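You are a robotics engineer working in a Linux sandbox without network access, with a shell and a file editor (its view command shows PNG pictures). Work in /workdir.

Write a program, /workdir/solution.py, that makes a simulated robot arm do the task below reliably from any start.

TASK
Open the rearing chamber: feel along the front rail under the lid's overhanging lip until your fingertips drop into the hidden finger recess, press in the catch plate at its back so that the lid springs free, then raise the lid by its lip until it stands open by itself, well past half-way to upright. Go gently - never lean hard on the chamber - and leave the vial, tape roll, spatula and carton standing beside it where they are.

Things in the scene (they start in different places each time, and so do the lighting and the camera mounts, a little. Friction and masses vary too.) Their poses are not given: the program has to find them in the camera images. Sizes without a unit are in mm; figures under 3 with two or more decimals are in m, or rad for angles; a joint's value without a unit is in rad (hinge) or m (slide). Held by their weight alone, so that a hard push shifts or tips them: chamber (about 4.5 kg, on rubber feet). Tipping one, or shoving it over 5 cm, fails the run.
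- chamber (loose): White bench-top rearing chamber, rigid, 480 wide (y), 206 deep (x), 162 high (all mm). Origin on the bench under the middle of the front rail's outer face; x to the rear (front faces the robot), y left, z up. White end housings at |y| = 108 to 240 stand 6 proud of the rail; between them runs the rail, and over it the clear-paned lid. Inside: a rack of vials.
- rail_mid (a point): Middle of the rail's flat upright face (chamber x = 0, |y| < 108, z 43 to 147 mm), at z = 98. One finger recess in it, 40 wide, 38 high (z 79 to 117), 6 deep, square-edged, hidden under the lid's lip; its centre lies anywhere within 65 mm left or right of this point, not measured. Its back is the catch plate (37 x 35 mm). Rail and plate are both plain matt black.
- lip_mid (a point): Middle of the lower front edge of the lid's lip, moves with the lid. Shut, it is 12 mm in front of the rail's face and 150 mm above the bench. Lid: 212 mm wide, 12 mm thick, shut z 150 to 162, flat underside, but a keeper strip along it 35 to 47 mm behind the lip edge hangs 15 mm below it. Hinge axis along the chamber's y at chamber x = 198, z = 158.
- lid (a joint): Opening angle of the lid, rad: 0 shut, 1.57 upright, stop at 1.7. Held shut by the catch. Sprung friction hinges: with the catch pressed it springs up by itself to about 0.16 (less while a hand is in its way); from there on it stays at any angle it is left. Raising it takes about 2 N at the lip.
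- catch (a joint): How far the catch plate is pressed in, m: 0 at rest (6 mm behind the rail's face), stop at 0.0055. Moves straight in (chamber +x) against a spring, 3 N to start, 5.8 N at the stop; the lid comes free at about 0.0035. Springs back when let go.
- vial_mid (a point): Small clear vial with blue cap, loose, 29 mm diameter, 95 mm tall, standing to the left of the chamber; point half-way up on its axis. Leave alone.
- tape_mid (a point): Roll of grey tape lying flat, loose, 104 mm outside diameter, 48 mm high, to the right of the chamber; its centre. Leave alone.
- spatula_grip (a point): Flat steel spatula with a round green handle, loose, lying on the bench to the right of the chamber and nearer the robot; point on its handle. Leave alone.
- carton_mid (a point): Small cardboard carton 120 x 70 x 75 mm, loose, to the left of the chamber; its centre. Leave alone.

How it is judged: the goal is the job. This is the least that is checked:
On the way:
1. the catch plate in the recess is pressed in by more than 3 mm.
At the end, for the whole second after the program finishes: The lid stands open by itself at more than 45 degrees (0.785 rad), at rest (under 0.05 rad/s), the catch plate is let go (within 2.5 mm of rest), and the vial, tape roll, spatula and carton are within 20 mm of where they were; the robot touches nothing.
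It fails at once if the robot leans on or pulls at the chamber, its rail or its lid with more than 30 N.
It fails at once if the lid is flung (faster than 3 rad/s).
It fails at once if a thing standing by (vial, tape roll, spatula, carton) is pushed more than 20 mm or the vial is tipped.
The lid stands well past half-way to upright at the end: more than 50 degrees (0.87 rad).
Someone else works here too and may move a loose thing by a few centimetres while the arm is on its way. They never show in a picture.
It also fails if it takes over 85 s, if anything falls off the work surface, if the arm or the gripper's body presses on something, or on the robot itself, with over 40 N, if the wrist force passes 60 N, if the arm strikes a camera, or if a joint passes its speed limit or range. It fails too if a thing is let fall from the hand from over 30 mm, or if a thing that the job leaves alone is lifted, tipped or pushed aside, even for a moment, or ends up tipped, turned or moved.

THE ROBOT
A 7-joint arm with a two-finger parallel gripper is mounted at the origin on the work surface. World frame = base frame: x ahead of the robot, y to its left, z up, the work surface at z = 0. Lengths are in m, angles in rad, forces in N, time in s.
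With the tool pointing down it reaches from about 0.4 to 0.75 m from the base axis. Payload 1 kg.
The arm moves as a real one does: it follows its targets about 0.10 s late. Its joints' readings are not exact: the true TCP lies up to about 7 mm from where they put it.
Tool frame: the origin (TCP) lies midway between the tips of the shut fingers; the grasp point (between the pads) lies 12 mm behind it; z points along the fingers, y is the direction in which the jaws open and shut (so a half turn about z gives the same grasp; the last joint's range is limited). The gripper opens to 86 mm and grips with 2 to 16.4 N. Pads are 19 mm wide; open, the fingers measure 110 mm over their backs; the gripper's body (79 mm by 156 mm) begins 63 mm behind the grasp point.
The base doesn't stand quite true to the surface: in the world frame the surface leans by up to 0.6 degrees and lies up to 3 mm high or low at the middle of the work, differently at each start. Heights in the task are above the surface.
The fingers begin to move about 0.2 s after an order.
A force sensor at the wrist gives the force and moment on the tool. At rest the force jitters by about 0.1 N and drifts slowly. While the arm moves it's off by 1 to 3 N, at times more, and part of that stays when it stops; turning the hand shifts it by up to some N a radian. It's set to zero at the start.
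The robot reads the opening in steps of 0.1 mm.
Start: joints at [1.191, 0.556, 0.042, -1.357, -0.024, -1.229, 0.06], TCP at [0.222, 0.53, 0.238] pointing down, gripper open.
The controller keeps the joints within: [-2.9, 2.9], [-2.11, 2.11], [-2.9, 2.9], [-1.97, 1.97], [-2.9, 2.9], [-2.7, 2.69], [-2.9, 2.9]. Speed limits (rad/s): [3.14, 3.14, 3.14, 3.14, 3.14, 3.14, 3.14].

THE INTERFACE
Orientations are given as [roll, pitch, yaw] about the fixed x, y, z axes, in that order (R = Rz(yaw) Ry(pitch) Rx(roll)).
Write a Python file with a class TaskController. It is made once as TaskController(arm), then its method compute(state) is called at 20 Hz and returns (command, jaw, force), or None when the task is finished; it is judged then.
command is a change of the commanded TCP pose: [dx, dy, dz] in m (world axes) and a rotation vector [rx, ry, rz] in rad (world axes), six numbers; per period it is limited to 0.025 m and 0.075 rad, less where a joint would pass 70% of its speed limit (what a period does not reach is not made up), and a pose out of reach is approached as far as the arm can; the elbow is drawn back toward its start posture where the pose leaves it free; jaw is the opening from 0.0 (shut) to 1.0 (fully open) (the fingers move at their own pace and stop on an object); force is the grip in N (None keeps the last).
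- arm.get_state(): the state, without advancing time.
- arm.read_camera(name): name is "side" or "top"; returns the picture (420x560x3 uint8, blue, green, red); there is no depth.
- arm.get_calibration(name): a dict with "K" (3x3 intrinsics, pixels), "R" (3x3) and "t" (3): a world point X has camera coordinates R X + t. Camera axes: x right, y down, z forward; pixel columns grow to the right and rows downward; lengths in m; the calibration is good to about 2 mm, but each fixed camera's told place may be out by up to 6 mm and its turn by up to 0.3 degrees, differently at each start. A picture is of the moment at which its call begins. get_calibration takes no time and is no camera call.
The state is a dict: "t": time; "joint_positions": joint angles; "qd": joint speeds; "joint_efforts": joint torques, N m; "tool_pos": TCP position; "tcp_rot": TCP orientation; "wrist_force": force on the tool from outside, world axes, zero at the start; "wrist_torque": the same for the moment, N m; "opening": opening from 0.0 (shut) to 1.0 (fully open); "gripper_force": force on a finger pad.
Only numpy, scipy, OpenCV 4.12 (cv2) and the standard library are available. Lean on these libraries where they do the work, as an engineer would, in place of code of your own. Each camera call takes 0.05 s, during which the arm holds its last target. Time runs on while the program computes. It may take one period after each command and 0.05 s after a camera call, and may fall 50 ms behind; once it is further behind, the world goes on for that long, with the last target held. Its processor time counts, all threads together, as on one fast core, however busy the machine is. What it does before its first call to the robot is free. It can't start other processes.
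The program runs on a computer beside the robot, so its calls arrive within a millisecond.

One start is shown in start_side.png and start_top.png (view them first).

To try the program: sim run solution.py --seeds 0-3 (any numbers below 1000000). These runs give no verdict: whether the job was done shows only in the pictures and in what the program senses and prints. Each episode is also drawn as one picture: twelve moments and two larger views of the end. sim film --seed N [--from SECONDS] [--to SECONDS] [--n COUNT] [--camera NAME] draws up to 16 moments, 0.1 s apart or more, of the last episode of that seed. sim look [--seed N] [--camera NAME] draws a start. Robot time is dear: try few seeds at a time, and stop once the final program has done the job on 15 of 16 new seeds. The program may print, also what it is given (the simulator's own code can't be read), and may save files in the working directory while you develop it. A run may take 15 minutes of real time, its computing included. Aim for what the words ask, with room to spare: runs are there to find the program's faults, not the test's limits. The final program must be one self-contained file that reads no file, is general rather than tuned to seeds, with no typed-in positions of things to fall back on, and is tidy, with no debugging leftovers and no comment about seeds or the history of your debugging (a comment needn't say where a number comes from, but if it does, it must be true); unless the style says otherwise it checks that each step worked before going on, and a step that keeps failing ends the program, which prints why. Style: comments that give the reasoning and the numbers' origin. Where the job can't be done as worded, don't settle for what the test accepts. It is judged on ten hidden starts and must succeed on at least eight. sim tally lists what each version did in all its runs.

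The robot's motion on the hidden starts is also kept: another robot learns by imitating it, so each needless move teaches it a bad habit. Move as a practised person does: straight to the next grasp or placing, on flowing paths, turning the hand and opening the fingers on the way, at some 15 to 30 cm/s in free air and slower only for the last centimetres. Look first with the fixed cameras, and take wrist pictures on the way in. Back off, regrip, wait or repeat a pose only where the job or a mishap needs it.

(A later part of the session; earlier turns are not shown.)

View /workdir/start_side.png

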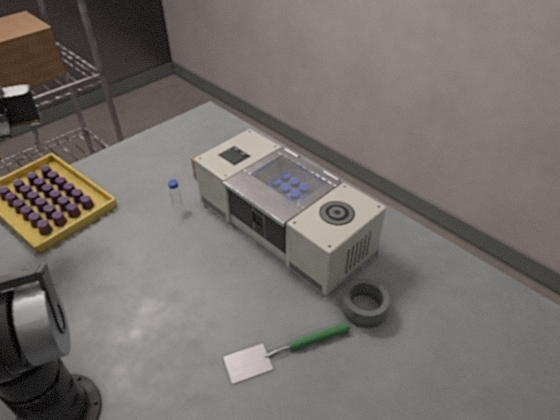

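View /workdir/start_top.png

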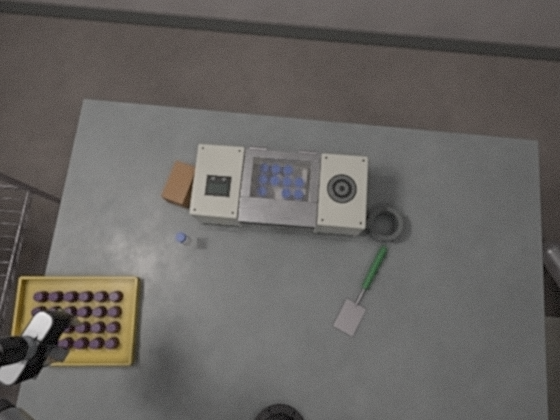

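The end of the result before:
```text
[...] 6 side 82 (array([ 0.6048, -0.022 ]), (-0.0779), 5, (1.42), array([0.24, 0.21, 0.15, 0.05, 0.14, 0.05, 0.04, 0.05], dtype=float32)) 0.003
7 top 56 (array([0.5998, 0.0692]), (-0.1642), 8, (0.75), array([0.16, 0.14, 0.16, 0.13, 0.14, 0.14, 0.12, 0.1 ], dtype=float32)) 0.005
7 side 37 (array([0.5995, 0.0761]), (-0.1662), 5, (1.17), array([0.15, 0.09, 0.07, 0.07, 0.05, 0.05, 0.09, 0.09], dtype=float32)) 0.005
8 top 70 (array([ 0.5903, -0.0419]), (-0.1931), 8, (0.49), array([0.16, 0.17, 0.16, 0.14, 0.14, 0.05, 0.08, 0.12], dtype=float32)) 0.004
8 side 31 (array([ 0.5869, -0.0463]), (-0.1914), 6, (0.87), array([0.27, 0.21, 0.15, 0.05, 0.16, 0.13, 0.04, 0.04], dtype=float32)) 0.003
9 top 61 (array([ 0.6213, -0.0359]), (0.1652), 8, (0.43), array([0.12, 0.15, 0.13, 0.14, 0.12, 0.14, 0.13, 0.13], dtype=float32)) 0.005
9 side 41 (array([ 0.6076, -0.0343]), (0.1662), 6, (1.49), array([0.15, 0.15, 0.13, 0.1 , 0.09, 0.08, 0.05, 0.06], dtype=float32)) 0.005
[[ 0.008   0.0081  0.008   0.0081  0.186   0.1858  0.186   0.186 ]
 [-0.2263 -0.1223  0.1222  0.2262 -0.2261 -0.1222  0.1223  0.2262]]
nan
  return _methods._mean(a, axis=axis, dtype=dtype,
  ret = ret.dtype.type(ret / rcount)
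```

```bash
cd /workdir; (sed '/^if __name__/,$d' dev/per.py; cat <<'E'
import pickle
from scipy.spatial.transform import Rotation as Rot
class TaskController:
    def __init__(s,arm):
        s.arm=arm; s.g=s.run(); s.log=[]; s.im=[]
    def compute(s,st):
        s.st=st
        r=next(s.g,None)
        if r is None:
            pickle.dump((s.log,s.im,s.o,s.yaw),open('/workdir/dev/log.pkl','wb')); return None
        s.log.append(dict(st,cmd=s.p.copy(),cr=s.R.as_rotvec()))
        return r
    def go(s,p,R):
        c=np.r_[p-s.p,(R*s.R.inv()).as_rotvec()]; s.p=p; s.R=R
        return c,0.0,16.0
    def move(s,p,R,T):
        p0,R0=s.p,s.R; w=(R*R0.inv()).as_rotvec(); n=int(T*20)
        for k in range(1,n+1):
            u=k/n;u=u*u*(3-2*u)
            yield s.go(p0+(p-p0)*u,Rot.from_rotvec(w*u)*R0)
    def W(s,x,y,z): return np.r_[s.o+rot2(s.yaw)@[x,y],z]
    def O(s,d): return Rot.from_euler('xyz',[np.pi,-np.radians(90-d),s.yaw])
    def snap(s): s.im.append({n:(s.arm.read_camera(n),s.arm.get_calibration(n)) for n in('top','side')}|{'st':s.st})
    def run(s):
        s.p=s.st['tool_pos'].copy(); s.R=Rot.from_euler('xyz',s.st['tcp_rot'])
        s.o,s.yaw=fit(dark_spots(s.arm.read_camera('top'),s.arm.get_calibration('top'))[0])[:2]
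        yield from s.move(s.W(-.06,.06,.17),s.O(55),2.5)
        yield from s.move(s.W(-.035,.06,.098),s.O(50),1)
        yield from s.move(s.p,s.R,.7); s.snap()
        yield from s.move(s.W(-.035,-.06,.098),s.O(50),3)
        yield from s.move(s.p,s.R,.7); s.snap()
        yield from s.move(s.p,s.O(35),2)
        yield from s.move(s.p,s.R,.7); s.snap()
E
) > dev/e1.py; sim run dev/e1.py --seeds 4; ls pics
cat > dev/l.py <<'E'
import pickle,numpy as np
np.set_printoptions(precision=3,suppress=True,linewidth=220)
log,im,o,yaw=pickle.load(open('dev/log.pkl','rb'))
for l in log[::4]: print(round(l['t'],2),l['joint_positions'],(l['tool_pos']-l['cmd'])*1e3,l['tcp_rot'],l['wrist_force'].round(1),round(l['opening'],2))
E
python3 dev/l.py
```

```text
seed 4: ran (12.25 s)
  peaks (forces smoothed over 0.04 s; joint_speed as a share of its limit): {'wrist_N': 26.3, 'joint_speed': 0.62}
seed 4 drawn, picture: /workdir/pics/film_11_4.png
1 run
film_11_4.png
look_1.png
0.0 [ 1.191  0.567  0.044 -1.358 -0.021 -1.229  0.06 ] [-0.415  0.539  0.073] [-3.139  0.012  1.175] [0. 0. 0.] 1.0
0.25 [ 1.191  0.564  0.042 -1.361 -0.021 -1.22   0.063] [-8.381 14.179  2.689] [-3.14   0.002  1.171] [-0.1  1.   1. ] 1.0
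0.45 [ 1.19   0.532  0.006 -1.416 -0.021 -1.174  0.084] [-15.304  22.341   8.207] [ 3.126 -0.021  1.119] [-0.4  1.2  1.1] 0.67
0.65 [ 1.186  0.494 -0.051 -1.503 -0.026 -1.092  0.123] [-21.522  30.714  10.077] [ 3.101 -0.058  1.031] [ 0.  -0.1  0.9] 0.24
0.85 [ 1.179  0.454 -0.126 -1.606 -0.037 -0.987  0.18 ] [-25.804  36.87   11.463] [ 3.072 -0.11   0.912] [-0.   1.8  0.3] 0.01
1.05 [ 1.167  0.423 -0.213 -1.709 -0.057 -0.866  0.25 ] [-28.429  40.936  12.48 ] [ 3.045 -0.176  0.771] [0.4 2.3 1.3] 0.01
1.25 [ 1.148  0.411 -0.31  -1.8   -0.079 -0.736  0.327] [-29.511  42.97   13.044] [ 3.027 -0.252  0.616] [ 0.5  0.9 -0.1] 0.01
1.45 [ 1.118  0.416 -0.411 -1.867 -0.089 -0.603  0.397] [-28.459  43.62   17.067] [ 3.026 -0.339  0.451] [ 2.2  1.  -0.3] 0.01
1.65 [ 1.071  0.455 -0.502 -1.908 -0.076 -0.475  0.447] [-26.313  41.263  16.638] [ 3.031 -0.417  0.29 ] [-1.3 -0.4  1.3] 0.01
1.85 [ 1.003  0.509 -0.565 -1.924 -0.038 -0.364  0.479] [-22.9    37.344  15.55 ] [ 3.052 -0.487  0.129] [ 1.2  2.  -0. ] 0.01
2.05 [ 0.922  0.561 -0.595 -1.924 -0.001 -0.276  0.51 ] [-19.097  30.2    13.333] [ 3.079 -0.543 -0.018] [0.3 1.8 1.1] 0.01
2.25 [ 0.851  0.605 -0.608 -1.915  0.03  -0.216  0.538] [-14.708  20.312  10.202] [ 3.107 -0.582 -0.14 ] [-0.1  0.1  0.2] 0.01
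2.45 [ 0.802  0.64  -0.615 -1.898  0.053 -0.179  0.559] [-5.333  9.112  8.329] [ 3.131 -0.611 -0.224] [0.6 0.7 0.5] 0.01
2.65 [ 0.785  0.655 -0.617 -1.891  0.062 -0.165  0.567] [-0.168  1.338 11.08 ] [ 3.139 -0.622 -0.255] [0.1 1.  0.6] 0.01
2.85 [ 0.781  0.675 -0.617 -1.891  0.071 -0.129  0.568] [ 1.446  3.055 22.489] [-3.139 -0.641 -0.258] [0.8 1.7 0.5] 0.01
3.05 [ 0.771  0.723 -0.615 -1.907  0.092 -0.057  0.568] [-0.057 -0.32  26.206] [ 3.141 -0.663 -0.262] [ 0.1  0.8 -0.7] 0.01
3.25 [ 0.759  0.78  -0.604 -1.92   0.123  0.027  0.563] [ 0.497  0.117 23.767] [ 3.141 -0.687 -0.262] [ 0.7  1.8 -0.4] 0.01
3.45 [ 0.748  0.828 -0.592 -1.927  0.153  0.094  0.551] [ 2.578 -0.302 16.206] [ 3.139 -0.707 -0.26 ] [1.7 0.7 0.1] 0.01
3.65 [ 0.742  0.846 -0.583 -1.931  0.173  0.12   0.538] [ 2.701 -0.191  7.627] [ 3.139 -0.711 -0.258] [ 0.2  1.4 -0.5] 0.01
3.85 [ 0.742  0.846 -0.58  -1.932  0.184  0.121  0.527] [2.349 0.192 6.899] [ 3.139 -0.711 -0.257] [0.1 1.3 0.2] 0.01
4.05 [ 0.741  0.846 -0.578 -1.932  0.193  0.121  0.517] [2.145 0.197 6.359] [ 3.138 -0.711 -0.256] [0.4 1.2 0.1] 0.01
4.25 [ 0.74   0.846 -0.577 -1.932  0.201  0.12   0.508] [ 1.502 -0.051  5.615] [ 3.137 -0.71  -0.255] [ 0.3  1.1 -0.1] 0.01
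4.55 [ 0.738  0.843 -0.575 -1.932  0.209  0.119  0.498] [1.751 1.862 5.693] [ 3.137 -0.709 -0.256] [ 0.4  1.6 -0.2] 0.01
4.75 [ 0.729  0.837 -0.569 -1.934  0.216  0.121  0.483] [2.898 4.232 6.627] [ 3.139 -0.709 -0.257] [0.7 1.1 0.4] 0.01
4.95 [ 0.712  0.827 -0.559 -1.944  0.227  0.13   0.457] [3.15  5.42  6.771] [ 3.139 -0.71  -0.257] [-0.1  1.7  0.1] 0.01
5.15 [ 0.687  0.813 -0.542 -1.954  0.254  0.14   0.408] [3.401 6.546 6.781] [ 3.139 -0.71  -0.257] [ 0.2  2.2 -0. ] 0.01
5.35 [ 0.648  0.789 -0.51  -1.963  0.334  0.147  0.295] [3.478 7.4   6.673] [ 3.138 -0.71  -0.256] [-0.3  1.2 -0.2] 0.01
5.55 [ 0.584  0.752 -0.455 -1.966  0.5    0.151  0.077] [3.529 7.912 6.644] [ 3.137 -0.71  -0.255] [ 0.3  1.4 -0.2] 0.01
5.75 [ 0.476  0.695 -0.356 -1.968  0.772  0.163 -0.271] [3.817 8.106 6.788] [ 3.139 -0.709 -0.259] [0.7 1.3 0.4] 0.01
5.95 [ 0.397  0.66  -0.295 -1.968  0.905  0.168 -0.457] [7.435 8.463 9.49 ] [ 3.137 -0.709 -0.263] [-0.1  1.1 -0.3] 0.01
6.15 [ 0.36   0.649 -0.278 -1.968  0.924  0.163 -0.506] [10.846 10.287 10.672] [ 3.132 -0.705 -0.259] [ 0.3  1.4 -0.5] 0.01
6.35 [ 0.327  0.639 -0.263 -1.968  0.934  0.155 -0.542] [13.791 11.818 11.748] [ 3.129 -0.7   -0.258] [-0.5  1.  -0.1] 0.01
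6.55 [ 0.294  0.629 -0.25  -1.968  0.944  0.147 -0.576] [16.374 12.161 13.084] [ 3.127 -0.696 -0.258] [0.9 1.3 0.1] 0.01
6.75 [ 0.265  0.621 -0.237 -1.968  0.953  0.141 -0.607] [18.486 11.865 14.331] [ 3.125 -0.693 -0.258] [-0.1  1.4  0.1] 0.01
6.95 [ 0.241  0.614 -0.227 -1.968  0.961  0.136 -0.632] [19.985 11.021 15.332] [ 3.123 -0.691 -0.258] [0.7 1.6 0.6] 0.01
7.15 [ 0.223  0.61  -0.22  -1.968  0.967  0.132 -0.65 ] [20.825  9.722 16.015] [ 3.122 -0.689 -0.258] [0.4 0.9 0. ] 0.01
7.35 [ 0.21   0.606 -0.212 -1.968  0.975  0.131 -0.667] [21.275  8.187 16.481] [ 3.122 -0.689 -0.258] [0.6 1.1 0.1] 0.01
7.55 [ 0.208  0.605 -0.211 -1.968  0.976  0.131 -0.67 ] [21.333  8.034 16.564] [ 3.123 -0.689 -0.258] [0.3 1.4 0. ] 0.01
7.75 [ 0.208  0.605 -0.211 -1.968  0.977  0.131 -0.67 ] [21.339  8.021 16.58 ] [ 3.123 -0.689 -0.258] [ 0.3  1.4 -0.1] 0.01
7.95 [ 0.208  0.605 -0.211 -1.968  0.976  0.131 -0.67 ] [21.337  8.022 16.576] [ 3.123 -0.689 -0.258] [ 0.3  1.6 -0.1] 0.01
8.25 [ 0.208  0.605 -0.211 -1.968  0.976  0.131 -0.67 ] [21.327  7.928 16.577] [ 3.122 -0.689 -0.258] [ 0.4  1.4 -0. ] 0.01
8.45 [ 0.209  0.605 -0.211 -1.969  0.967  0.138 -0.655] [22.752  6.096 18.105] [ 3.123 -0.696 -0.265] [-0.4  1.2  0.1] 0.01
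8.65 [ 0.227  0.606 -0.211 -1.968  0.918  0.156 -0.593] [28.51  12.199 22.506] [ 3.128 -0.714 -0.263] [0.5 1.3 0. ] 0.01
8.85 [ 0.255  0.618 -0.227 -1.968  0.85   0.183 -0.504] [34.145 13.954 25.333] [ 3.125 -0.737 -0.264] [-0.   1.5 -0. ] 0.01
9.05 [ 0.291  0.637 -0.255 -1.969  0.778  0.207 -0.4  ] [38.491 15.393 26.421] [ 3.125 -0.757 -0.273] [-15.9   1.    5. ] 0.01
9.25 [ 0.332  0.664 -0.29  -1.969  0.707  0.235 -0.292] [42.912 15.692 26.421] [ 3.122 -0.779 -0.283] [-19.5  -1.6   1.3] 0.01
9.45 [ 0.375  0.695 -0.327 -1.969  0.64   0.269 -0.187] [48.104 16.663 26.292] [ 3.117 -0.806 -0.287] [-18.7  -2.8  -1.8] 0.01
9.65 [ 0.416  0.728 -0.365 -1.969  0.585  0.303 -0.095] [52.914 17.961 26.144] [ 3.111 -0.833 -0.289] [-17.7  -4.   -3.6] 0.01
9.85 [ 0.449  0.757 -0.396 -1.969  0.545  0.332 -0.022] [56.791 19.189 25.993] [ 3.107 -0.856 -0.29 ] [-17.3  -4.5  -4.7] 0.01
10.05 [ 0.471  0.777 -0.418 -1.969  0.522  0.352  0.024] [59.355 20.04  25.867] [ 3.103 -0.872 -0.29 ] [-17.7  -4.1  -5.2] 0.01
10.25 [ 0.48   0.786 -0.426 -1.969  0.512  0.36   0.043] [60.267 20.337 25.805] [ 3.103 -0.878 -0.29 ] [-17.1  -3.7  -5.2] 0.01
10.45 [ 0.485  0.789 -0.434 -1.969  0.503  0.359  0.057] [60.287 20.333 25.801] [ 3.103 -0.878 -0.29 ] [-17.6  -3.8  -5.3] 0.01
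10.65 [ 0.488  0.791 -0.436 -1.969  0.498  0.359  0.063] [60.288 20.343 25.766] [ 3.102 -0.878 -0.29 ] [-17.8  -3.8  -5.3] 0.01
```

View /workdir/pics/film_11_4.png

```bash
cd /workdir; cp dev/log.pkl dev/log_e1.pkl; cat > dev/kin.py <<'E'
import pickle,numpy as np,cv2
from scipy.spatial.transform import Rotation as Rot
from scipy.optimize import least_squares
np.set_printoptions(precision=4,suppress=True,linewidth=220)
log,im,o,yaw=pickle.load(open('dev/log_e1.pkl','rb'))
print(o,yaw)
Q=np.array([l['joint_positions'] for l in log]);P=np.array([l['tool_pos'] for l in log]);RR=Rot.from_euler('xyz',[l['tcp_rot'] for l in log])
import itertools
def fr(sg):
    R=Rot.identity(len(Q));out=[]
    for k,a in enumerate('zyzyzyz'):
        R=R*Rot.from_euler(a,sg[k]*Q[:,k]);out.append(R)
    return out
res=[]
for sg in itertools.product([1,-1],repeat=6):
    sg=(1,)+sg;F=fr(sg);D=F[-1].inv()*RR;res.append(((D*D.mean().inv()).magnitude().std(),sg,D.mean().as_euler('xyz')))
res.sort(key=lambda r:r[0]);print(res[:2])
F=fr(res[0][1])
A=np.concatenate([np.tile(np.eye(3)[None,:,2:],(len(Q),1,1))]+[F[k].as_matrix()[:,:,[2]] for k in(1,3,5)],2).reshape(-1,4)
x=np.linalg.lstsq(A,P.ravel(),rcond=None)[0];print(x,abs(A@x-P.ravel()).max())
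A=np.concatenate([np.tile(np.eye(3)[None,:,2:],(len(Q),1,1))]+[F[k].as_matrix()[:,:,[0,2]] for k in(2,3,5)],2).reshape(-1,7)
x=np.linalg.lstsq(A,P.ravel(),rcond=None)[0];print(x,abs(A@x-P.ravel()).max())
cv2.imwrite('dev/a.png',cv2.resize(np.vstack([np.hstack([i[n][0][100:380,100:420] for i in im]) for n in('side','top')]),None,fx=2,fy=2,interpolation=cv2.INTER_CUBIC))
E
python3 dev/kin.py; sim film --seed 4 --camera nope
```

View /workdir/dev/a.png

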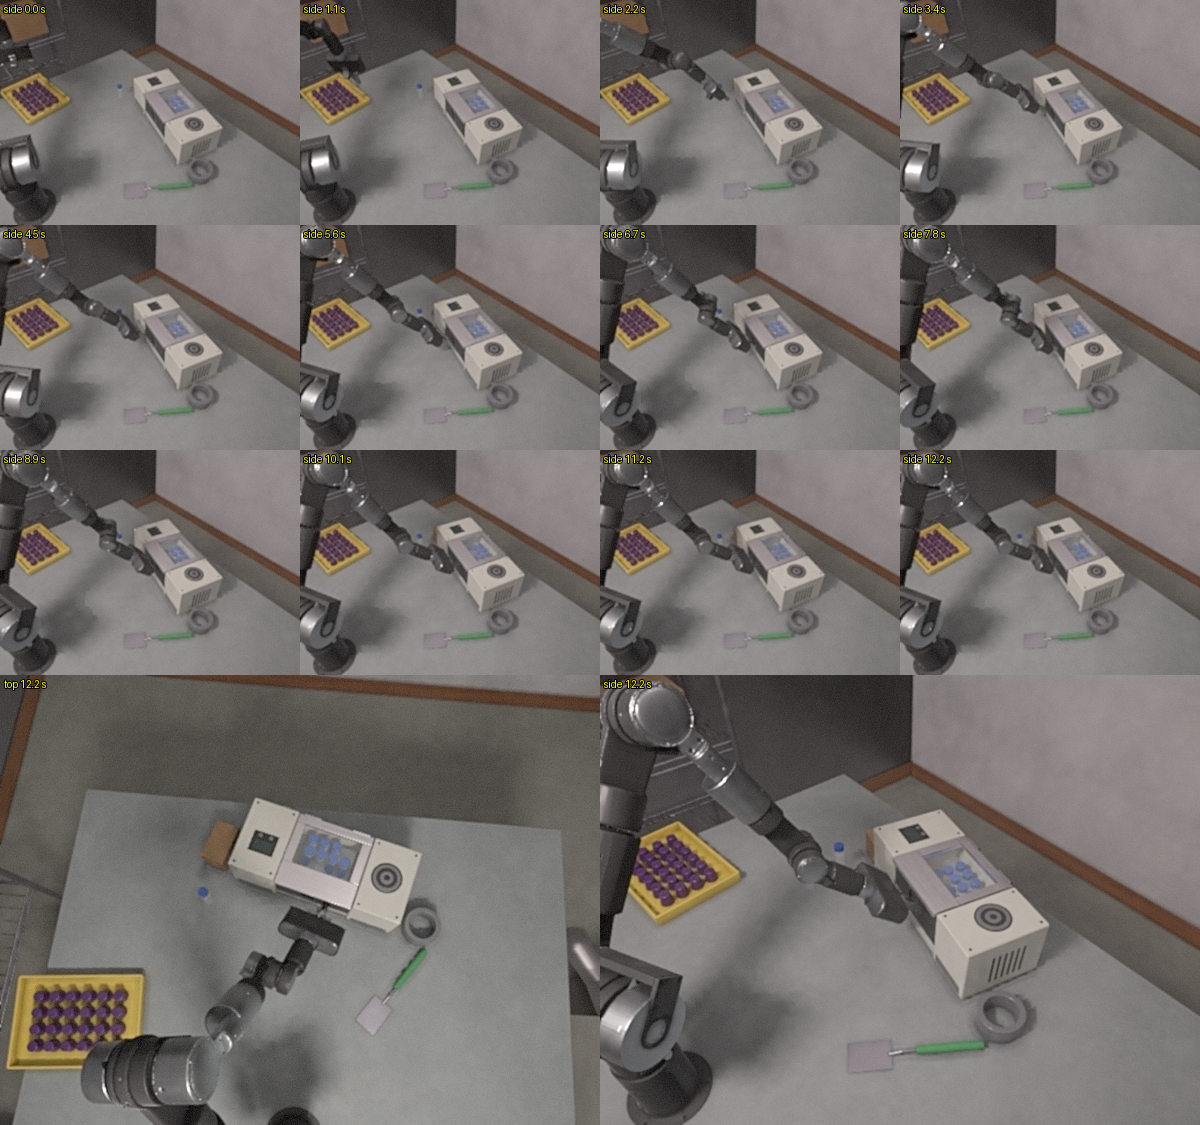

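```text
[0.614  0.0015] -0.25628503275258263
[(np.float64(1.352397250415359e-16), (1, 1, 1, -1, 1, -1, 1), array([0.    , 0.    , 3.1416])), (np.float64(0.11793721358707782), (1, -1, 1, -1, -1, -1, -1), array([-0.8296, -1.0449, -2.2937]))]
[0.3721 0.3686 0.3741 0.296 ] 0.03393659565806889
[ 0.3717 -0.0205  0.4437  0.0617  0.3993  0.0023  0.3154] 0.026174020628176697
refused: cameras: side, top
```

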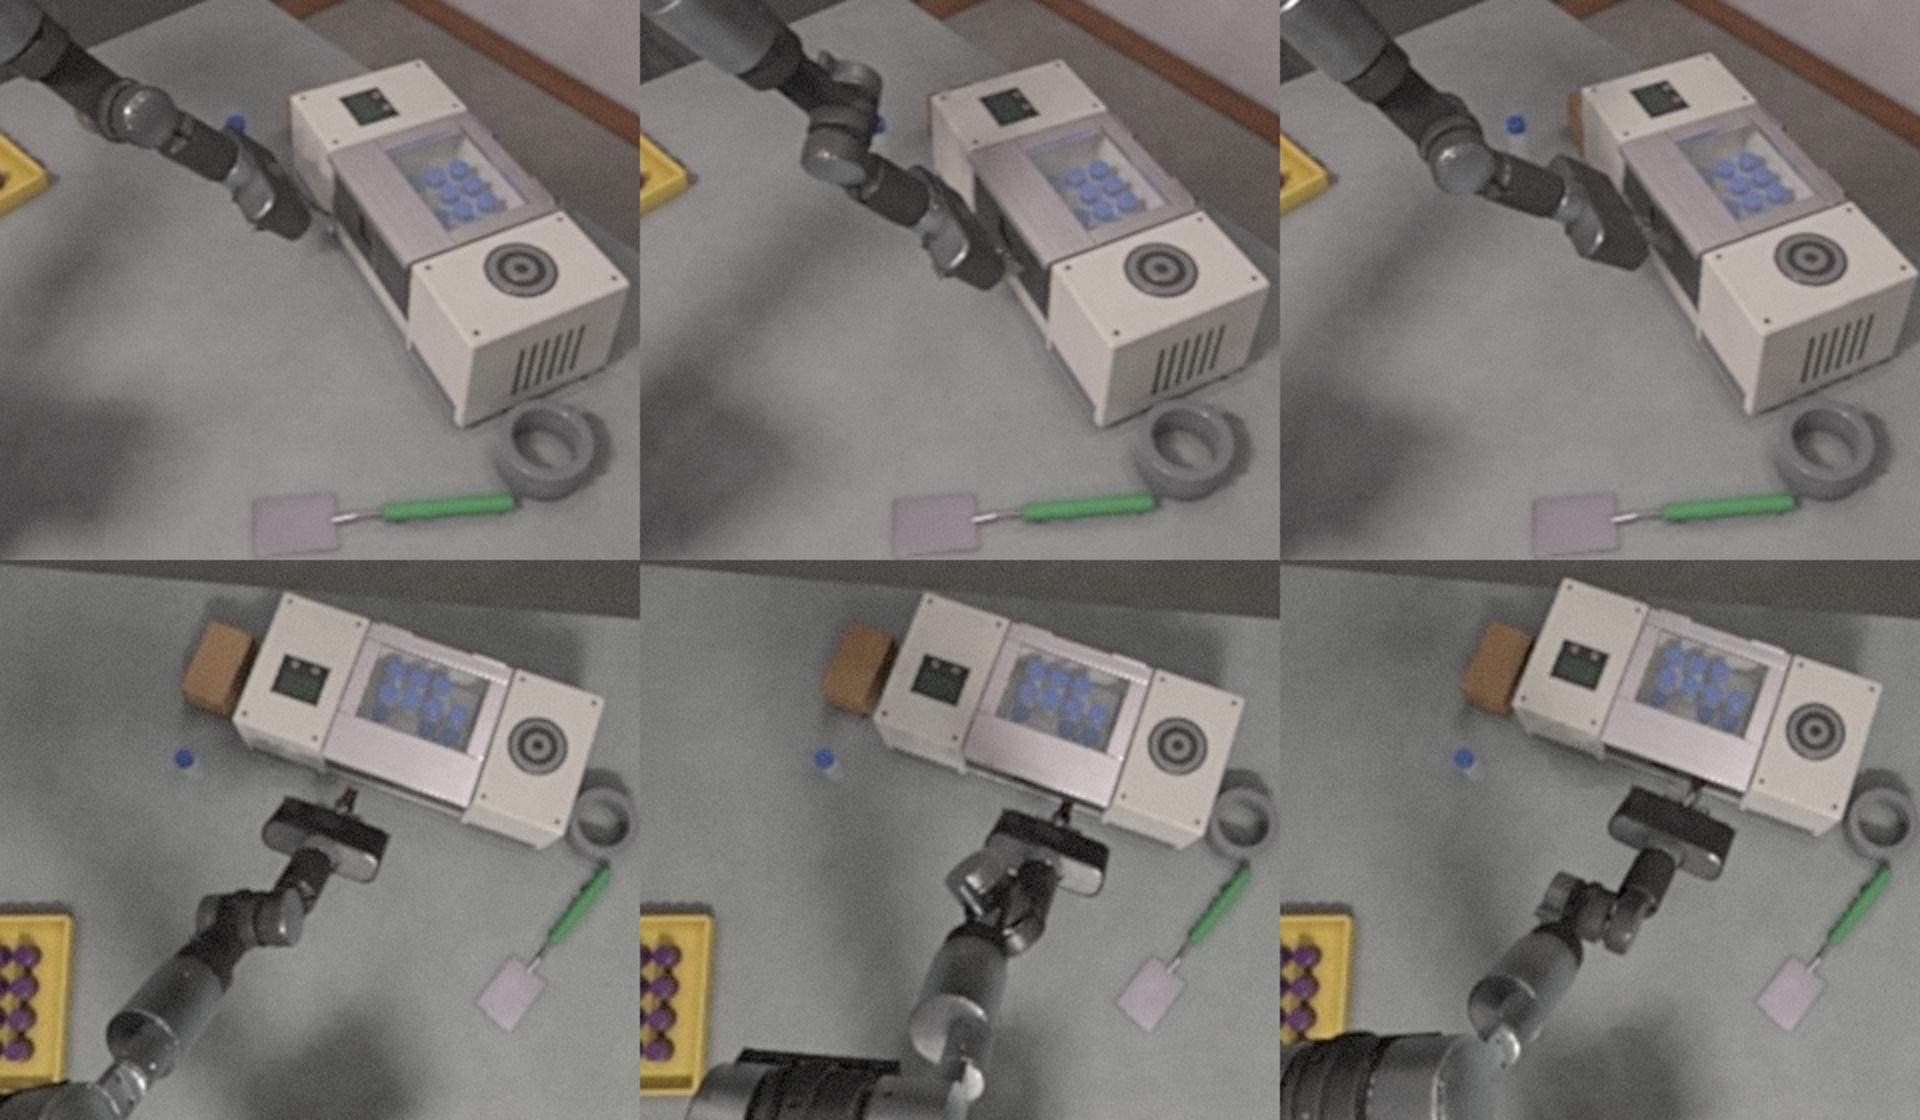

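```bash
cd /workdir; cat >> dev/kin.py <<'E'
def fit_(cols):
    Fm=[np.tile(np.eye(3),(len(Q),1,1))]+[f.as_matrix() for f in F]
    A=np.concatenate([Fm[k][:,:,[c]] for k,c in cols],2).reshape(-1,len(cols))
    x=np.linalg.lstsq(A,P.ravel(),rcond=1e-9)[0];print(dict(zip(cols,x.round(4).tolist())),abs(A@x-P.ravel()).max())
fit_([(0,2),(1,0),(1,1),(2,0),(2,2),(3,0),(3,1),(4,0),(4,2),(5,0),(5,1),(6,0),(6,2),(7,0),(7,1)])
print(np.array([l['tool_pos'] for l in log])[-1])
E
python3 dev/kin.py
```

```text
[0.614  0.0015] -0.25628503275258263
[(np.float64(1.352397250415359e-16), (1, 1, 1, -1, 1, -1, 1), array([0.    , 0.    , 3.1416])), (np.float64(0.11793721358707782), (1, -1, 1, -1, -1, -1, -1), array([-0.8296, -1.0449, -2.2937]))]
[0.3721 0.3686 0.3741 0.296 ] 0.03393659565806889
[ 0.3717 -0.0205  0.4437  0.0617  0.3993  0.0023  0.3154] 0.026174020628176697
{(0, 2): 0.2822, (1, 0): -0.0, (1, 1): 0.0943, (2, 0): 0.0, (2, 2): 0.4531, (3, 0): 0.0, (3, 1): -0.0725, (4, 0): -0.0, (4, 2): 0.3519, (5, 0): 0.0, (5, 1): -0.0459, (6, 0): -0.0, (6, 2): 0.3092, (7, 0): 0.0, (7, 1): 0.0} 6.938893903907228e-16
[ 0.6252 -0.0273  0.1238]
```

```bash
cd /workdir; cat > dev/arm.py <<'E'
import numpy as np
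from scipy.spatial.transform import Rotation as Rot
np.set_printoptions(precision=3,suppress=True,linewidth=220)
Q0=np.array([1.191,0.556,0.042,-1.357,-0.024,-1.229,0.06])
LIM=np.array([2.9,2.11,2.9,1.968,2.9,2.69,2.9])
AX=np.array([[0,0,1],[0,1,0],[0,0,1],[0,-1,0],[0,0,1],[0,-1,0],[0,0,1.]])
OFF=np.array([[0,.0943,.2822],[0,0,.4531],[0,-.0725,0],[0,0,.3519],[0,-.0459,0],[0,0,.3092],[0,0,0]])
def fk(q,pts=False):
    R=np.eye(3);p=np.zeros(3);a=[];o=[]
    for k in range(7):
        a.append(R@AX[k]);o.append(p);c,s=np.cos(q[k]),np.sin(q[k])
        R=R@(np.array([[c,-s,0],[s,c,0],[0,0,1]]) if k%2==0 else np.array([[c,0,s*AX[k,1]],[0,1,0],[-s*AX[k,1],0,c]]))
        p=p+R@OFF[k]
    a=np.array(a);o=np.array(o)
    if pts: return o
    return p,R@np.diag([-1,-1,1]),np.r_[np.cross(a,p-o).T,a.T]
def err(p,R,pt,Rt): return np.r_[pt-p,Rot.from_matrix(Rt@R.T).as_rotvec()]
def ori(yaw,beta,phi=0):
    return (Rot.from_euler('z',yaw)*Rot.from_euler('x',-np.radians(phi))*Rot.from_euler('xyz',[np.pi,-np.radians(90-beta),0])).as_matrix()
if __name__=='__main__':
  for (x,y,yaw) in[(.57,0,0),(.6,0,0),(.57,0,.3),(.57,0,-.3)]:
   for beta,phi in[(45,0),(50,0),(55,0),(45,40),(45,60)]:
    out=[]
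    q=np.array([.6,.85,-.5,-1.9,.2,.2,.5])
    for q1 in[.2,.4,.6,.8,1,1.2,1.4]:
        for _ in range(80):
            q[0]+=np.clip(q1-q[0],-.02,.02);p,R,J=fk(q);J=J[:,1:]
            q[1:]+=J.T@np.linalg.solve(J@J.T+1e-5*np.eye(6),err(p,R,np.array([x,y,.098]),ori(yaw,beta,phi)))*.5
        out.append(f'{q[3]:.2f}/{q[5]:+.2f}')
    print(x,yaw,beta,phi,*out)
  import pickle
  log=pickle.load(open('dev/log_e1.pkl','rb'))[0]
  for l in log[:8]: print(l['t'],l['joint_positions'],l['tool_pos'],l['joint_efforts'])
  # share of null-space motion
  for a,b in zip(log[2:140:4],log[3:141:4]):
    q=a['joint_positions'];J=fk(q)[2];n=np.linalg.svd(J)[2][-1];n*=np.sign(n@(Q0-q))
    print(round(a['t'],2),round(n@(b['joint_positions']-q),4),round(n@(Q0-q),3),round(q[3],3),n)
E
python3 dev/arm.py
```

```text
0.57 0 45 0 -2.24/+0.53 -2.22/+0.62 -2.20/+0.84 -2.23/+1.42 -6.88/+6.10 -27.48/+35.97 -47.95/+48.61
0.57 0 50 0 -2.19/+0.36 -2.18/+0.49 -2.15/+0.76 -15.80/-10.46 -28.14/+27.63 -35.19/+55.11 -28.76/+49.26
0.57 0 55 0 -2.14/+0.22 -2.13/+0.40 -2.10/+0.73 -8.28/-23.55 -33.23/+3.75 -48.22/-51.18 -46.64/-71.03
0.57 0 45 40 -4.00/-0.71 -4.07/-0.57 -4.15/-0.44 -4.27/-0.35 -4.37/-0.55 -8.48/+5.69 -22.11/+4.22
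0.57 0 45 60 -2.29/-1.39 -2.23/-1.20 -2.18/-1.00 -2.13/-0.76 -2.06/-0.41 -2.01/+0.08 -2.72/+8.44
0.6 0 45 0 -2.16/+0.47 -2.14/+0.58 -2.12/+0.83 -20.81/-7.93 -15.09/+14.79 -29.43/-11.01 -22.07/-13.78
0.6 0 50 0 -2.10/+0.31 -2.10/+0.47 -2.07/+0.78 -2.11/+0.07 60.92/+4.84 97.95/-5.37 112.41/-7.40
0.6 0 55 0 -2.06/+0.19 -2.05/+0.41 -2.01/+0.79 1.34/+20.88 17.09/+37.14 20.77/-20.53 22.97/-3.59
0.6 0 45 40 -2.23/-0.92 -2.17/-0.75 -2.10/-0.57 -2.00/-0.34 -1.82/-0.46 2.07/+4.40 4.37/-21.77
0.6 0 45 60 -2.20/-1.34 -2.15/-1.14 -2.09/-0.93 -2.04/-0.68 -1.96/-0.26 -2.12/+0.33 -9.07/-16.87
0.57 0.3 45 0 -2.23/+0.82 -2.19/+1.09 -2.29/+3.60 14.86/+2.19 14.63/+2.19 10.89/+8.85 -3.64/+11.74
0.57 0.3 50 0 -2.18/+0.67 -2.14/+0.95 -2.11/+1.45 -15.30/+19.89 -20.77/+17.10 -2.65/-8.27 15.06/-8.46
0.57 0.3 55 0 -2.13/+0.56 -2.08/+0.84 -2.08/+0.81 -2.93/+36.23 -4.14/+36.11 4.25/+30.26 -27.11/+69.34
0.57 0.3 45 40 -2.28/+0.91 -2.24/+0.84 -2.21/+0.78 -2.20/+0.77 -2.25/+1.00 3.45/+5.97 8.67/-2.14
0.57 0.3 45 60 -2.28/+1.34 -2.22/+1.20 -2.18/+1.06 -2.13/+0.90 -2.12/+0.73 -2.19/+0.57 3.96/+0.29
0.57 -0.3 45 0 -2.12/+0.46 -2.09/+0.39 -2.10/+0.37 -2.13/+0.54 -2.17/+0.39 -15.21/+39.18 -22.73/+85.14
0.57 -0.3 50 0 -2.04/+0.28 -2.01/+0.20 -2.06/+0.24 -2.10/+0.60 -2.11/-6.12 10.65/-17.69 10.55/-57.17
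0.57 -0.3 55 0 -1.94/+0.08 -1.91/+0.07 -1.84/-0.25 -1.80/-0.76 -35.61/+26.68 -27.46/+30.10 -20.98/+37.66
0.57 -0.3 45 40 -29.25/+18.12 -29.30/+18.30 -29.36/+18.51 -29.42/+18.78 -29.46/+19.16 -29.39/-6.34 -28.20/-9.89
0.57 -0.3 45 60 -2.07/-1.50 -2.02/-1.29 -1.96/-1.08 -1.90/-0.84 -1.84/-0.54 -1.55/-0.50 -21.91/-14.06
0.0 [ 1.191  0.567  0.044 -1.358 -0.021 -1.229  0.06 ] [0.22  0.53  0.232] [ -0.263 -29.925  -1.802  12.395  -0.636  -0.036  -0.002]
0.1 [ 1.191  0.565  0.043 -1.357 -0.022 -1.229  0.06 ] [0.221 0.53  0.233] [ -0.321 -30.713  -2.115  12.238  -0.634   0.065   0.009]
0.15 [ 1.191  0.566  0.044 -1.358 -0.022 -1.229  0.06 ] [0.221 0.53  0.232] [ -0.584 -38.628  -3.912  10.12   -0.76    0.68    0.082]
0.2 [ 1.191  0.566  0.044 -1.358 -0.021 -1.227  0.06 ] [0.221 0.53  0.232] [ -1.137 -45.602  -6.842   5.85   -0.91    0.837   0.24 ]
0.25 [ 1.191  0.564  0.042 -1.361 -0.021 -1.22   0.063] [0.222 0.531 0.233] [ -1.968 -46.691  -7.44    4.689  -1.07    0.446   0.226]
0.3 [ 1.192  0.557  0.036 -1.369 -0.021 -1.213  0.067] [0.224 0.529 0.234] [ -3.18  -43.153  -7.217   4.728  -1.233   0.726   0.225]
0.35 [ 1.191  0.549  0.027 -1.382 -0.021 -1.202  0.071] [0.227 0.525 0.235] [ -4.655 -41.454  -6.734   4.912  -1.431   0.742   0.223]
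0.4 [ 1.19   0.541  0.017 -1.398 -0.021 -1.189  0.077] [0.231 0.519 0.235] [ -4.077 -40.96   -6.345   5.244  -1.618   0.758   0.224]
0.15 0.0001 0.001 -1.358 [-0.428 -0.153  0.707 -0.201 -0.394  0.031  0.309]
0.35 -0.0002 0.001 -1.382 [-0.433 -0.157  0.705 -0.199 -0.392  0.031  0.31 ]
0.55 0.0005 0.0 -1.456 [-0.445 -0.165  0.698 -0.195 -0.388  0.028  0.313]
0.75 -0.0009 0.003 -1.554 [ 0.456  0.176 -0.686  0.189  0.389 -0.023 -0.321]
0.95 -0.0013 0.011 -1.659 [ 0.461  0.188 -0.667  0.182  0.402 -0.017 -0.336]
1.15 -0.0008 0.027 -1.757 [ 0.451  0.199 -0.636  0.174  0.435 -0.011 -0.365]
1.35 0.0008 0.058 -1.838 [ 0.418  0.206 -0.585  0.165  0.492 -0.008 -0.414]
1.55 0.0045 0.11 -1.892 [ 0.354  0.204 -0.505  0.154  0.568 -0.015 -0.482]
1.75 0.0045 0.174 -1.919 [ 0.267  0.184 -0.4    0.141  0.639 -0.034 -0.553]
1.95 0.0001 0.239 -1.924 [ 0.191  0.152 -0.303  0.131  0.681 -0.054 -0.604]
2.15 -0.0001 0.294 -1.923 [ 0.139  0.122 -0.231  0.123  0.7   -0.068 -0.634]
2.35 0.0005 0.327 -1.906 [ 0.106  0.099 -0.185  0.117  0.708 -0.077 -0.651]
2.55 0.0002 0.341 -1.893 [ 0.09   0.087 -0.162  0.114  0.71  -0.081 -0.659]
2.75 0.0012 0.35 -1.891 [ 0.08   0.079 -0.147  0.112  0.711 -0.083 -0.664]
2.95 0.0023 0.378 -1.9 [ 0.049  0.051 -0.095  0.105  0.71  -0.087 -0.68 ]
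3.15 0.0047 0.413 -1.914 [ 0.006  0.009 -0.022  0.095  0.702 -0.091 -0.7  ]
3.35 0.0055 0.43 -1.924 [-0.034 -0.032  0.044  0.083  0.685 -0.09  -0.715]
3.55 0.0048 0.426 -1.93 [-0.058 -0.057  0.084  0.075  0.671 -0.087 -0.723]
3.75 0.0039 0.41 -1.931 [-0.063 -0.061  0.09   0.074  0.668 -0.085 -0.725]
3.95 0.0034 0.394 -1.932 [-0.063 -0.061  0.09   0.074  0.668 -0.084 -0.725]
4.15 0.003 0.379 -1.932 [-0.064 -0.061  0.089  0.074  0.668 -0.083 -0.725]
4.45 0.0026 0.364 -1.932 [-0.063 -0.06   0.086  0.074  0.669 -0.083 -0.725]
4.65 0.0045 0.349 -1.932 [-0.063 -0.059  0.086  0.074  0.668 -0.082 -0.725]
4.85 0.0071 0.329 -1.939 [-0.068 -0.063  0.092  0.073  0.666 -0.081 -0.726]
5.05 0.0151 0.291 -1.949 [-0.076 -0.067  0.102  0.07   0.663 -0.078 -0.728]
5.25 0.0392 0.193 -1.959 [-0.085 -0.072  0.11   0.067  0.659 -0.072 -0.73 ]
5.45 -0.0751 0.045 -1.965 [ 0.1    0.074 -0.116 -0.061 -0.653  0.056  0.733]
5.65 -0.1284 0.477 -1.967 [ 0.135  0.081 -0.141 -0.045 -0.639  0.02   0.738]
5.85 -0.0466 0.996 -1.968 [ 0.209  0.099 -0.222 -0.01  -0.601 -0.045  0.731]
6.05 -0.013 1.131 -1.968 [ 0.23   0.102 -0.247 -0.    -0.589 -0.061  0.725]
6.25 -0.0109 1.178 -1.968 [ 0.227  0.097 -0.24  -0.001 -0.594 -0.057  0.725]
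6.45 -0.0103 1.219 -1.968 [ 0.224  0.092 -0.234 -0.001 -0.598 -0.053  0.726]
6.65 -0.0092 1.257 -1.968 [ 0.221  0.088 -0.228 -0.001 -0.602 -0.05   0.726]
6.85 -0.0075 1.29 -1.968 [ 0.219  0.084 -0.223 -0.002 -0.605 -0.047  0.726]
7.05 -0.0053 1.316 -1.968 [ 0.217  0.081 -0.219 -0.002 -0.607 -0.045  0.726]
```

```bash
cd /workdir; cat > dev/emu.py <<'E'
from arm import *
def step(q,pt,Rt):
    q=q.copy()
    J=fk(q)[2];n=np.linalg.svd(J)[2][-1];q+=0.008*n*(n@(Q0-q))
    for _ in range(4):
        p,R,J=fk(q);e=err(p,R,pt,Rt)
        q=np.clip(q+J.T@np.linalg.solve(J@J.T+1e-4*np.eye(6),e),-LIM*1.2,LIM*1.2)
    return q
if __name__=='__main__':
    q=Q0.copy();p0,R0,_=fk(q);p1=np.array([.44,.04,.96]);R1=ori(-.3,0);w=Rot.from_matrix(R1@R0.T).as_rotvec()
    for k in range(1,81):
        u=k/80;u=u*u*(3-2*u);q=step(q,p0+(p1-p0)*u+np.array([.12,.05,0])*4*u*(1-u),Rot.from_rotvec(w*u).as_matrix()@R0)
        if k%8==0:print(q,fk(q)[0],fk(q,1)[:,2].max())
E
cd dev; python3 emu.py
```

```text
[ 1.188  0.524  0.016 -1.359 -0.044 -1.225  0.073] [0.241 0.522 0.259] 0.674446101228861
[ 1.185  0.446 -0.052 -1.357 -0.106 -1.214  0.114] [0.29  0.498 0.313] 0.6926576264288308
[ 1.193  0.347 -0.146 -1.343 -0.211 -1.191  0.188] [0.351 0.458 0.394] 0.7119061269134388
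[ 1.219  0.246 -0.249 -1.321 -0.367 -1.159  0.305] [0.408 0.403 0.492] 0.7489469768618553
[ 1.264  0.15  -0.342 -1.297 -0.575 -1.132  0.465] [0.451 0.335 0.599] 0.8068437647416167
[ 1.304  0.061 -0.401 -1.27  -0.82  -1.132  0.646] [0.473 0.258 0.706] 0.8546675079421873
[ 1.312 -0.015 -0.415 -1.23  -1.053 -1.16   0.797] [0.474 0.18  0.804] 0.8942983860134731
[ 1.283 -0.066 -0.403 -1.171 -1.226 -1.186  0.89 ] [0.462 0.11  0.885] 0.9270866821654363
[ 1.241 -0.091 -0.389 -1.11  -1.322 -1.193  0.931] [0.447 0.059 0.94 ] 0.9507900000664427
[ 1.209 -0.098 -0.375 -1.083 -1.35  -1.191  0.941] [0.44 0.04 0.96] 0.9599999999999331
```

```bash
cd /workdir; (sed '/^        s.o,s.yaw=fit/,$d' dev/e1.py; cat <<'E'
        s.o=np.zeros(2); s.yaw=-.3
        p0,R0=s.p,s.R; p1=np.array([.44,.04,.98]); w=(s.O(0)*R0.inv()).as_rotvec()
        for k in range(1,81):
            u=k/80;u=u*u*(3-2*u)
            yield s.go(p0+(p1-p0)*u+np.array([.12,.05,0])*4*u*(1-u),Rot.from_rotvec(w*u)*R0)
        yield from s.move(s.p,s.R,.5); s.snap(); s.snap()
        yield from s.move(s.p,s.R*Rot.from_euler('z',np.pi/2),1.8)
        yield from s.move(s.p,s.R,.5); s.snap(); s.snap()
E
) > dev/e2.py; sim run dev/e2.py --seeds 7; cp dev/log.pkl dev/log_e2.pkl
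cat > dev/g.py <<'E'
import pickle,cv2,numpy as np
from scipy.spatial.transform import Rotation as Rot
log,im,_,_=pickle.load(open('dev/log_e2.pkl','rb'))
out=[]
for k,ax in((0,1),(2,0)):
    I=((im[k]['top'][0].astype('f4')+im[k+1]['top'][0])/510)**.6*255;c=im[k]['top'][1];st=im[k]['st'];R=Rot.from_euler('xyz',st['tcp_rot']).as_matrix()
    print(st['tool_pos'],R.round(2),st['joint_positions'],st['wrist_force'])
    P=c['K']@np.c_[c['R']@R[:,2],c['R']@R[:,ax],c['R']@st['tool_pos']+c['t']]
    A=np.array([[.00025,0,-.18],[0,.00025,-.1],[0,0,1]])
    o=cv2.warpPerspective(I,P@A,(840,800),flags=cv2.INTER_CUBIC|cv2.WARP_INVERSE_MAP).clip(0,255).astype('u1')
    for g in range(0,840,40): cv2.line(o,(g,0),(g,800),(0,255,255) if g!=720 else (0,0,255),1) if g%80==0 else 0
    for g in range(0,800,80): cv2.line(o,(0,g),(840,g),(0,255,255) if g!=400 else (0,0,255),1)
    out.append(o)
cv2.imwrite('dev/a.png',np.hstack(out))
E
python3 dev/g.py
```

View /workdir/dev/a.png

```text
seed 7: ran (8.5 s)
  peaks (forces smoothed over 0.04 s; joint_speed as a share of its limit): {'wrist_N': 0.66, 'joint_speed': 0.41}
seed 7 drawn, picture: /workdir/pics/film_12_7.png
1 run
[0.44177433 0.042321   0.98429764] [[-0.01 -0.3   0.95]
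 [ 0.   -0.95 -0.3 ]
 [ 1.   -0.    0.01]] [ 0.95436192 -0.08126949 -0.19051761 -0.99763926 -1.26739175 -1.16167097
  0.85642973] [-1.15923147 -0.25881984 -0.35874621]
[0.44227723 0.04282658 0.98302046] [[-0.3  -0.    0.95]
 [-0.95  0.   -0.3 ]
 [-0.   -1.   -0.  ]] [ 0.58418977 -0.13056326  0.10009531 -1.03343402 -1.17595753 -1.13543427
  2.3911535 ] [-1.15884769 -0.60914095 -0.69827332]
```

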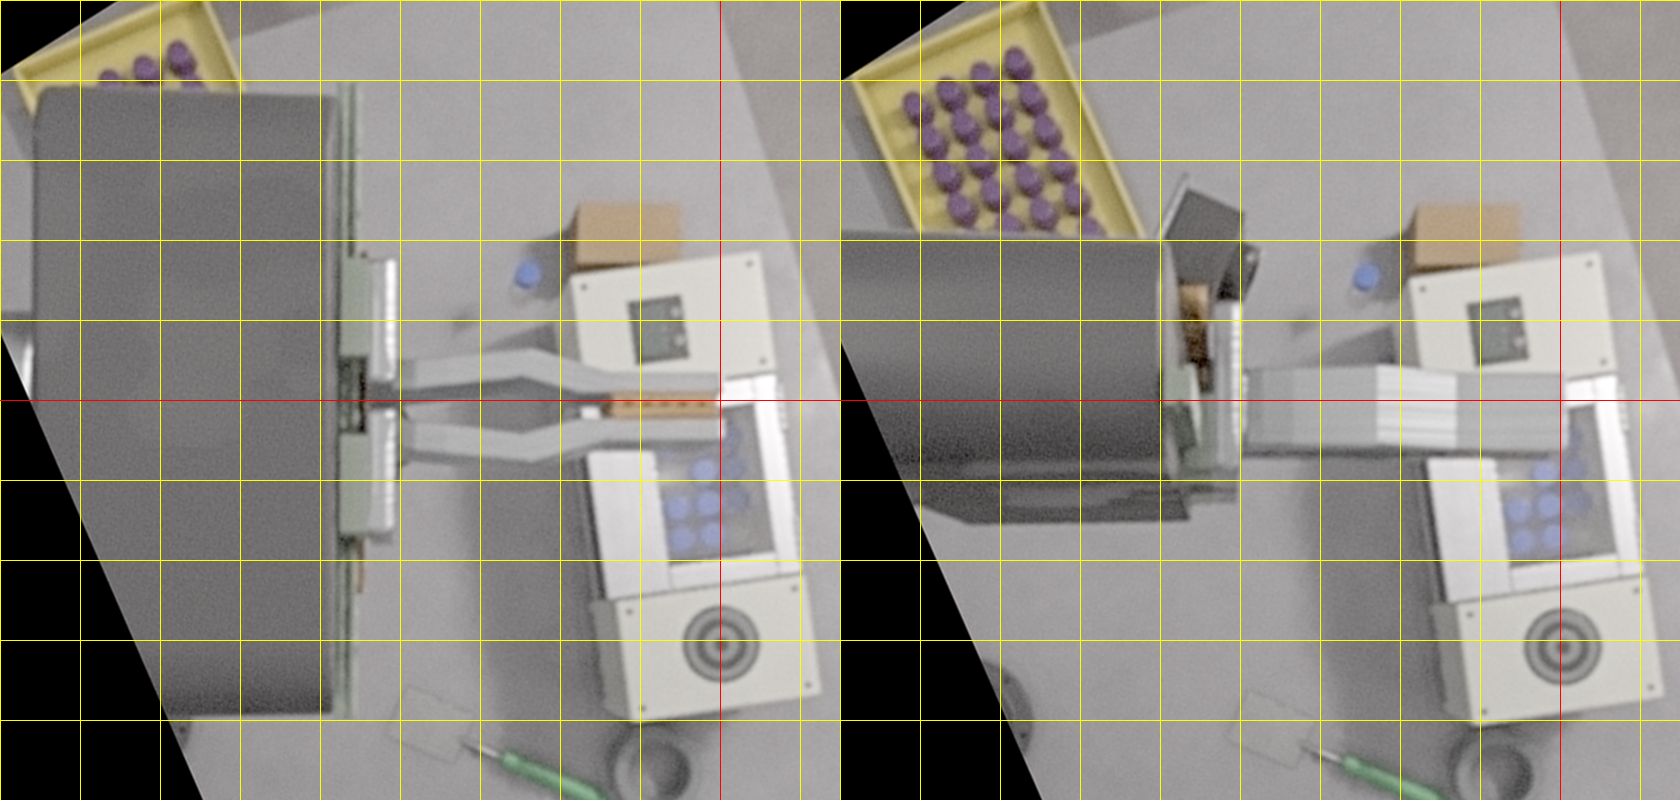

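```bash
cd /workdir/dev; cat > r2.py <<'E'
from emu import *
def trial(x,y,yaw,beta,phi):
    Rz=Rot.from_euler('z',yaw).as_matrix();W=lambda *v:np.array([x,y,0])+Rz@np.array(v)
    R1=ori(yaw,beta,phi);q=Q0.copy();p0,R0,_=fk(q);w=Rot.from_matrix(R1@R0.T).as_rotvec()
    p1=W(-.03,.07,.105);m=0
    for k in range(1,31):
        u=k/30;q=step(q,p0+(p1-p0)*u+np.array([.0,.0,.05])*4*u*(1-u),Rot.from_rotvec(w*u).as_matrix()@R0);m=min(m,q[3])
    a=q[3];m2=0;s6=9
    for yy in np.linspace(.07,-.07,12):
        q=step(q,W(-.008,yy,.098),R1);m2=min(m2,q[3]);s6=min(s6,abs(q[5]))
    return f'{m:.2f}/{m2:.2f}({s6:.1f})'
poses=[(.57,0,-.3),(.57,0,0),(.57,0,.15),(.57,0,.3),(.57,-.06,.3),(.6,0,0),(.6,0,.3),(.57,.09,-.3)]
print(poses)
for b,f in[(60,0),(65,0),(55,45),(60,30),(60,45),(60,60),(55,60),(55,75),(55,90),(60,90),(60,-30),(60,-45),(60,-60),(55,-60),(55,-90)]:
    print(b,f,*[trial(*p,b,f) for p in poses])
E
python3 r2.py
```

```text
[(0.57, 0, -0.3), (0.57, 0, 0), (0.57, 0, 0.15), (0.57, 0, 0.3), (0.57, -0.06, 0.3), (0.6, 0, 0), (0.6, 0, 0.3), (0.57, 0.09, -0.3)]
60 0 -1.92/-2.06(0.0) -2.05/-2.09(0.0) -2.12/-2.08(0.0) -2.16/-2.10(0.1) -2.14/-2.08(0.1) -1.97/-1.98(0.1) -2.06/-2.00(0.1) -1.81/-2.02(0.0)
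65 0 -1.86/-1.98(0.2) -1.97/-1.96(0.2) -2.01/-1.96(0.2) -2.04/-1.99(0.2) -2.04/-1.98(0.3) -1.89/-1.87(0.2) -1.96/-1.89(0.3) -1.76/-1.94(0.2)
55 45 -1.73/-1.89(0.2) -1.96/-2.04(0.0) -2.08/-2.09(0.1) -2.19/-2.14(0.4) -2.26/-2.18(0.6) -1.90/-1.95(0.0) -2.12/-2.06(0.3) -1.57/-1.78(0.5)
60 30 -1.74/-1.89(0.2) -1.94/-2.00(0.0) -2.04/-2.04(0.0) -2.14/-2.09(0.2) -2.20/-2.13(0.3) -1.88/-1.92(0.0) -2.06/-2.01(0.2) -1.60/-1.81(0.4)
60 45 -1.67/-1.82(0.4) -1.90/-1.98(0.0) -2.02/-2.03(0.0) -2.13/-2.09(0.2) -2.20/-2.13(0.4) -1.84/-1.89(0.0) -2.06/-2.00(0.2) -1.52/-1.71(0.6)
60 60 -1.61/-1.75(0.6) -1.85/-1.94(0.0) -1.99/-2.01(0.0) -2.12/-2.07(0.2) -2.20/-2.12(0.4) -1.80/-1.86(0.1) -2.05/-1.99(0.1) -1.45/-1.61(0.9)
55 60 -1.67/-1.82(0.5) -1.92/-2.00(0.0) -2.05/-2.07(0.0) -2.17/-2.12(0.3) -2.26/-2.16(0.5) -1.86/-1.92(0.0) -2.11/-2.04(0.3) -1.51/-1.69(0.7)
55 75 -1.62/-1.75(0.7) -1.88/-1.96(0.0) -2.03/-2.04(0.0) -2.15/-2.09(0.2) -2.24/-2.12(0.4) -1.83/-1.89(0.0) -2.10/-2.01(0.2) -1.45/-1.61(1.0)
55 90 -1.59/-1.68(0.9) -1.86/-1.91(0.5) -2.00/-2.00(0.5) -2.14/-2.08(0.6) -2.25/-2.14(0.8) -1.81/-1.83(0.5) -2.09/-2.01(0.6) -1.41/-1.53(1.2)
60 90 -1.53/-1.60(1.0) -1.79/-1.83(0.6) -1.93/-1.94(0.4) -2.08/-2.02(0.5) -2.18/-2.08(0.6) -1.74/-1.75(0.6) -2.03/-1.94(0.5) -1.36/-1.45(1.3)
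60 -30 -2.15/-2.06(0.3) -2.04/-1.96(0.5) -2.01/-1.91(0.7) -1.97/-1.85(0.8) -1.97/-1.79(0.9) -1.98/-1.88(0.5) -1.92/-1.77(0.8) -2.22/-2.36(0.3)
60 -45 -2.13/-2.04(0.8) -2.03/-1.91(0.9) -1.98/-1.84(1.0) -1.94/-1.76(1.1) -1.94/-1.68(1.2) -1.97/-1.83(0.9) -1.89/-1.68(1.1) -2.14/-2.10(0.7)
60 -60 -2.14/-2.03(1.1) -2.02/-1.86(1.2) -1.97/-1.77(1.2) -1.92/-1.67(1.3) -1.92/-1.58(1.4) -1.97/-1.79(1.1) -1.87/-1.59(1.3) -2.18/-2.10(1.1)
55 -60 -2.20/-2.10(1.2) -2.08/-1.94(1.2) -2.02/-1.84(1.2) -1.96/-1.74(1.3) -1.96/-1.65(1.3) -2.02/-1.86(1.1) -1.91/-1.66(1.2) -2.23/-2.16(1.1)
55 -90 -2.20/-2.01(1.6) -2.06/-1.82(1.5) -1.99/-1.71(1.5) -1.92/-1.60(1.6) -1.92/-1.50(1.7) -2.01/-1.75(1.5) -1.88/-1.52(1.6) -2.24/-2.09(1.6)
```

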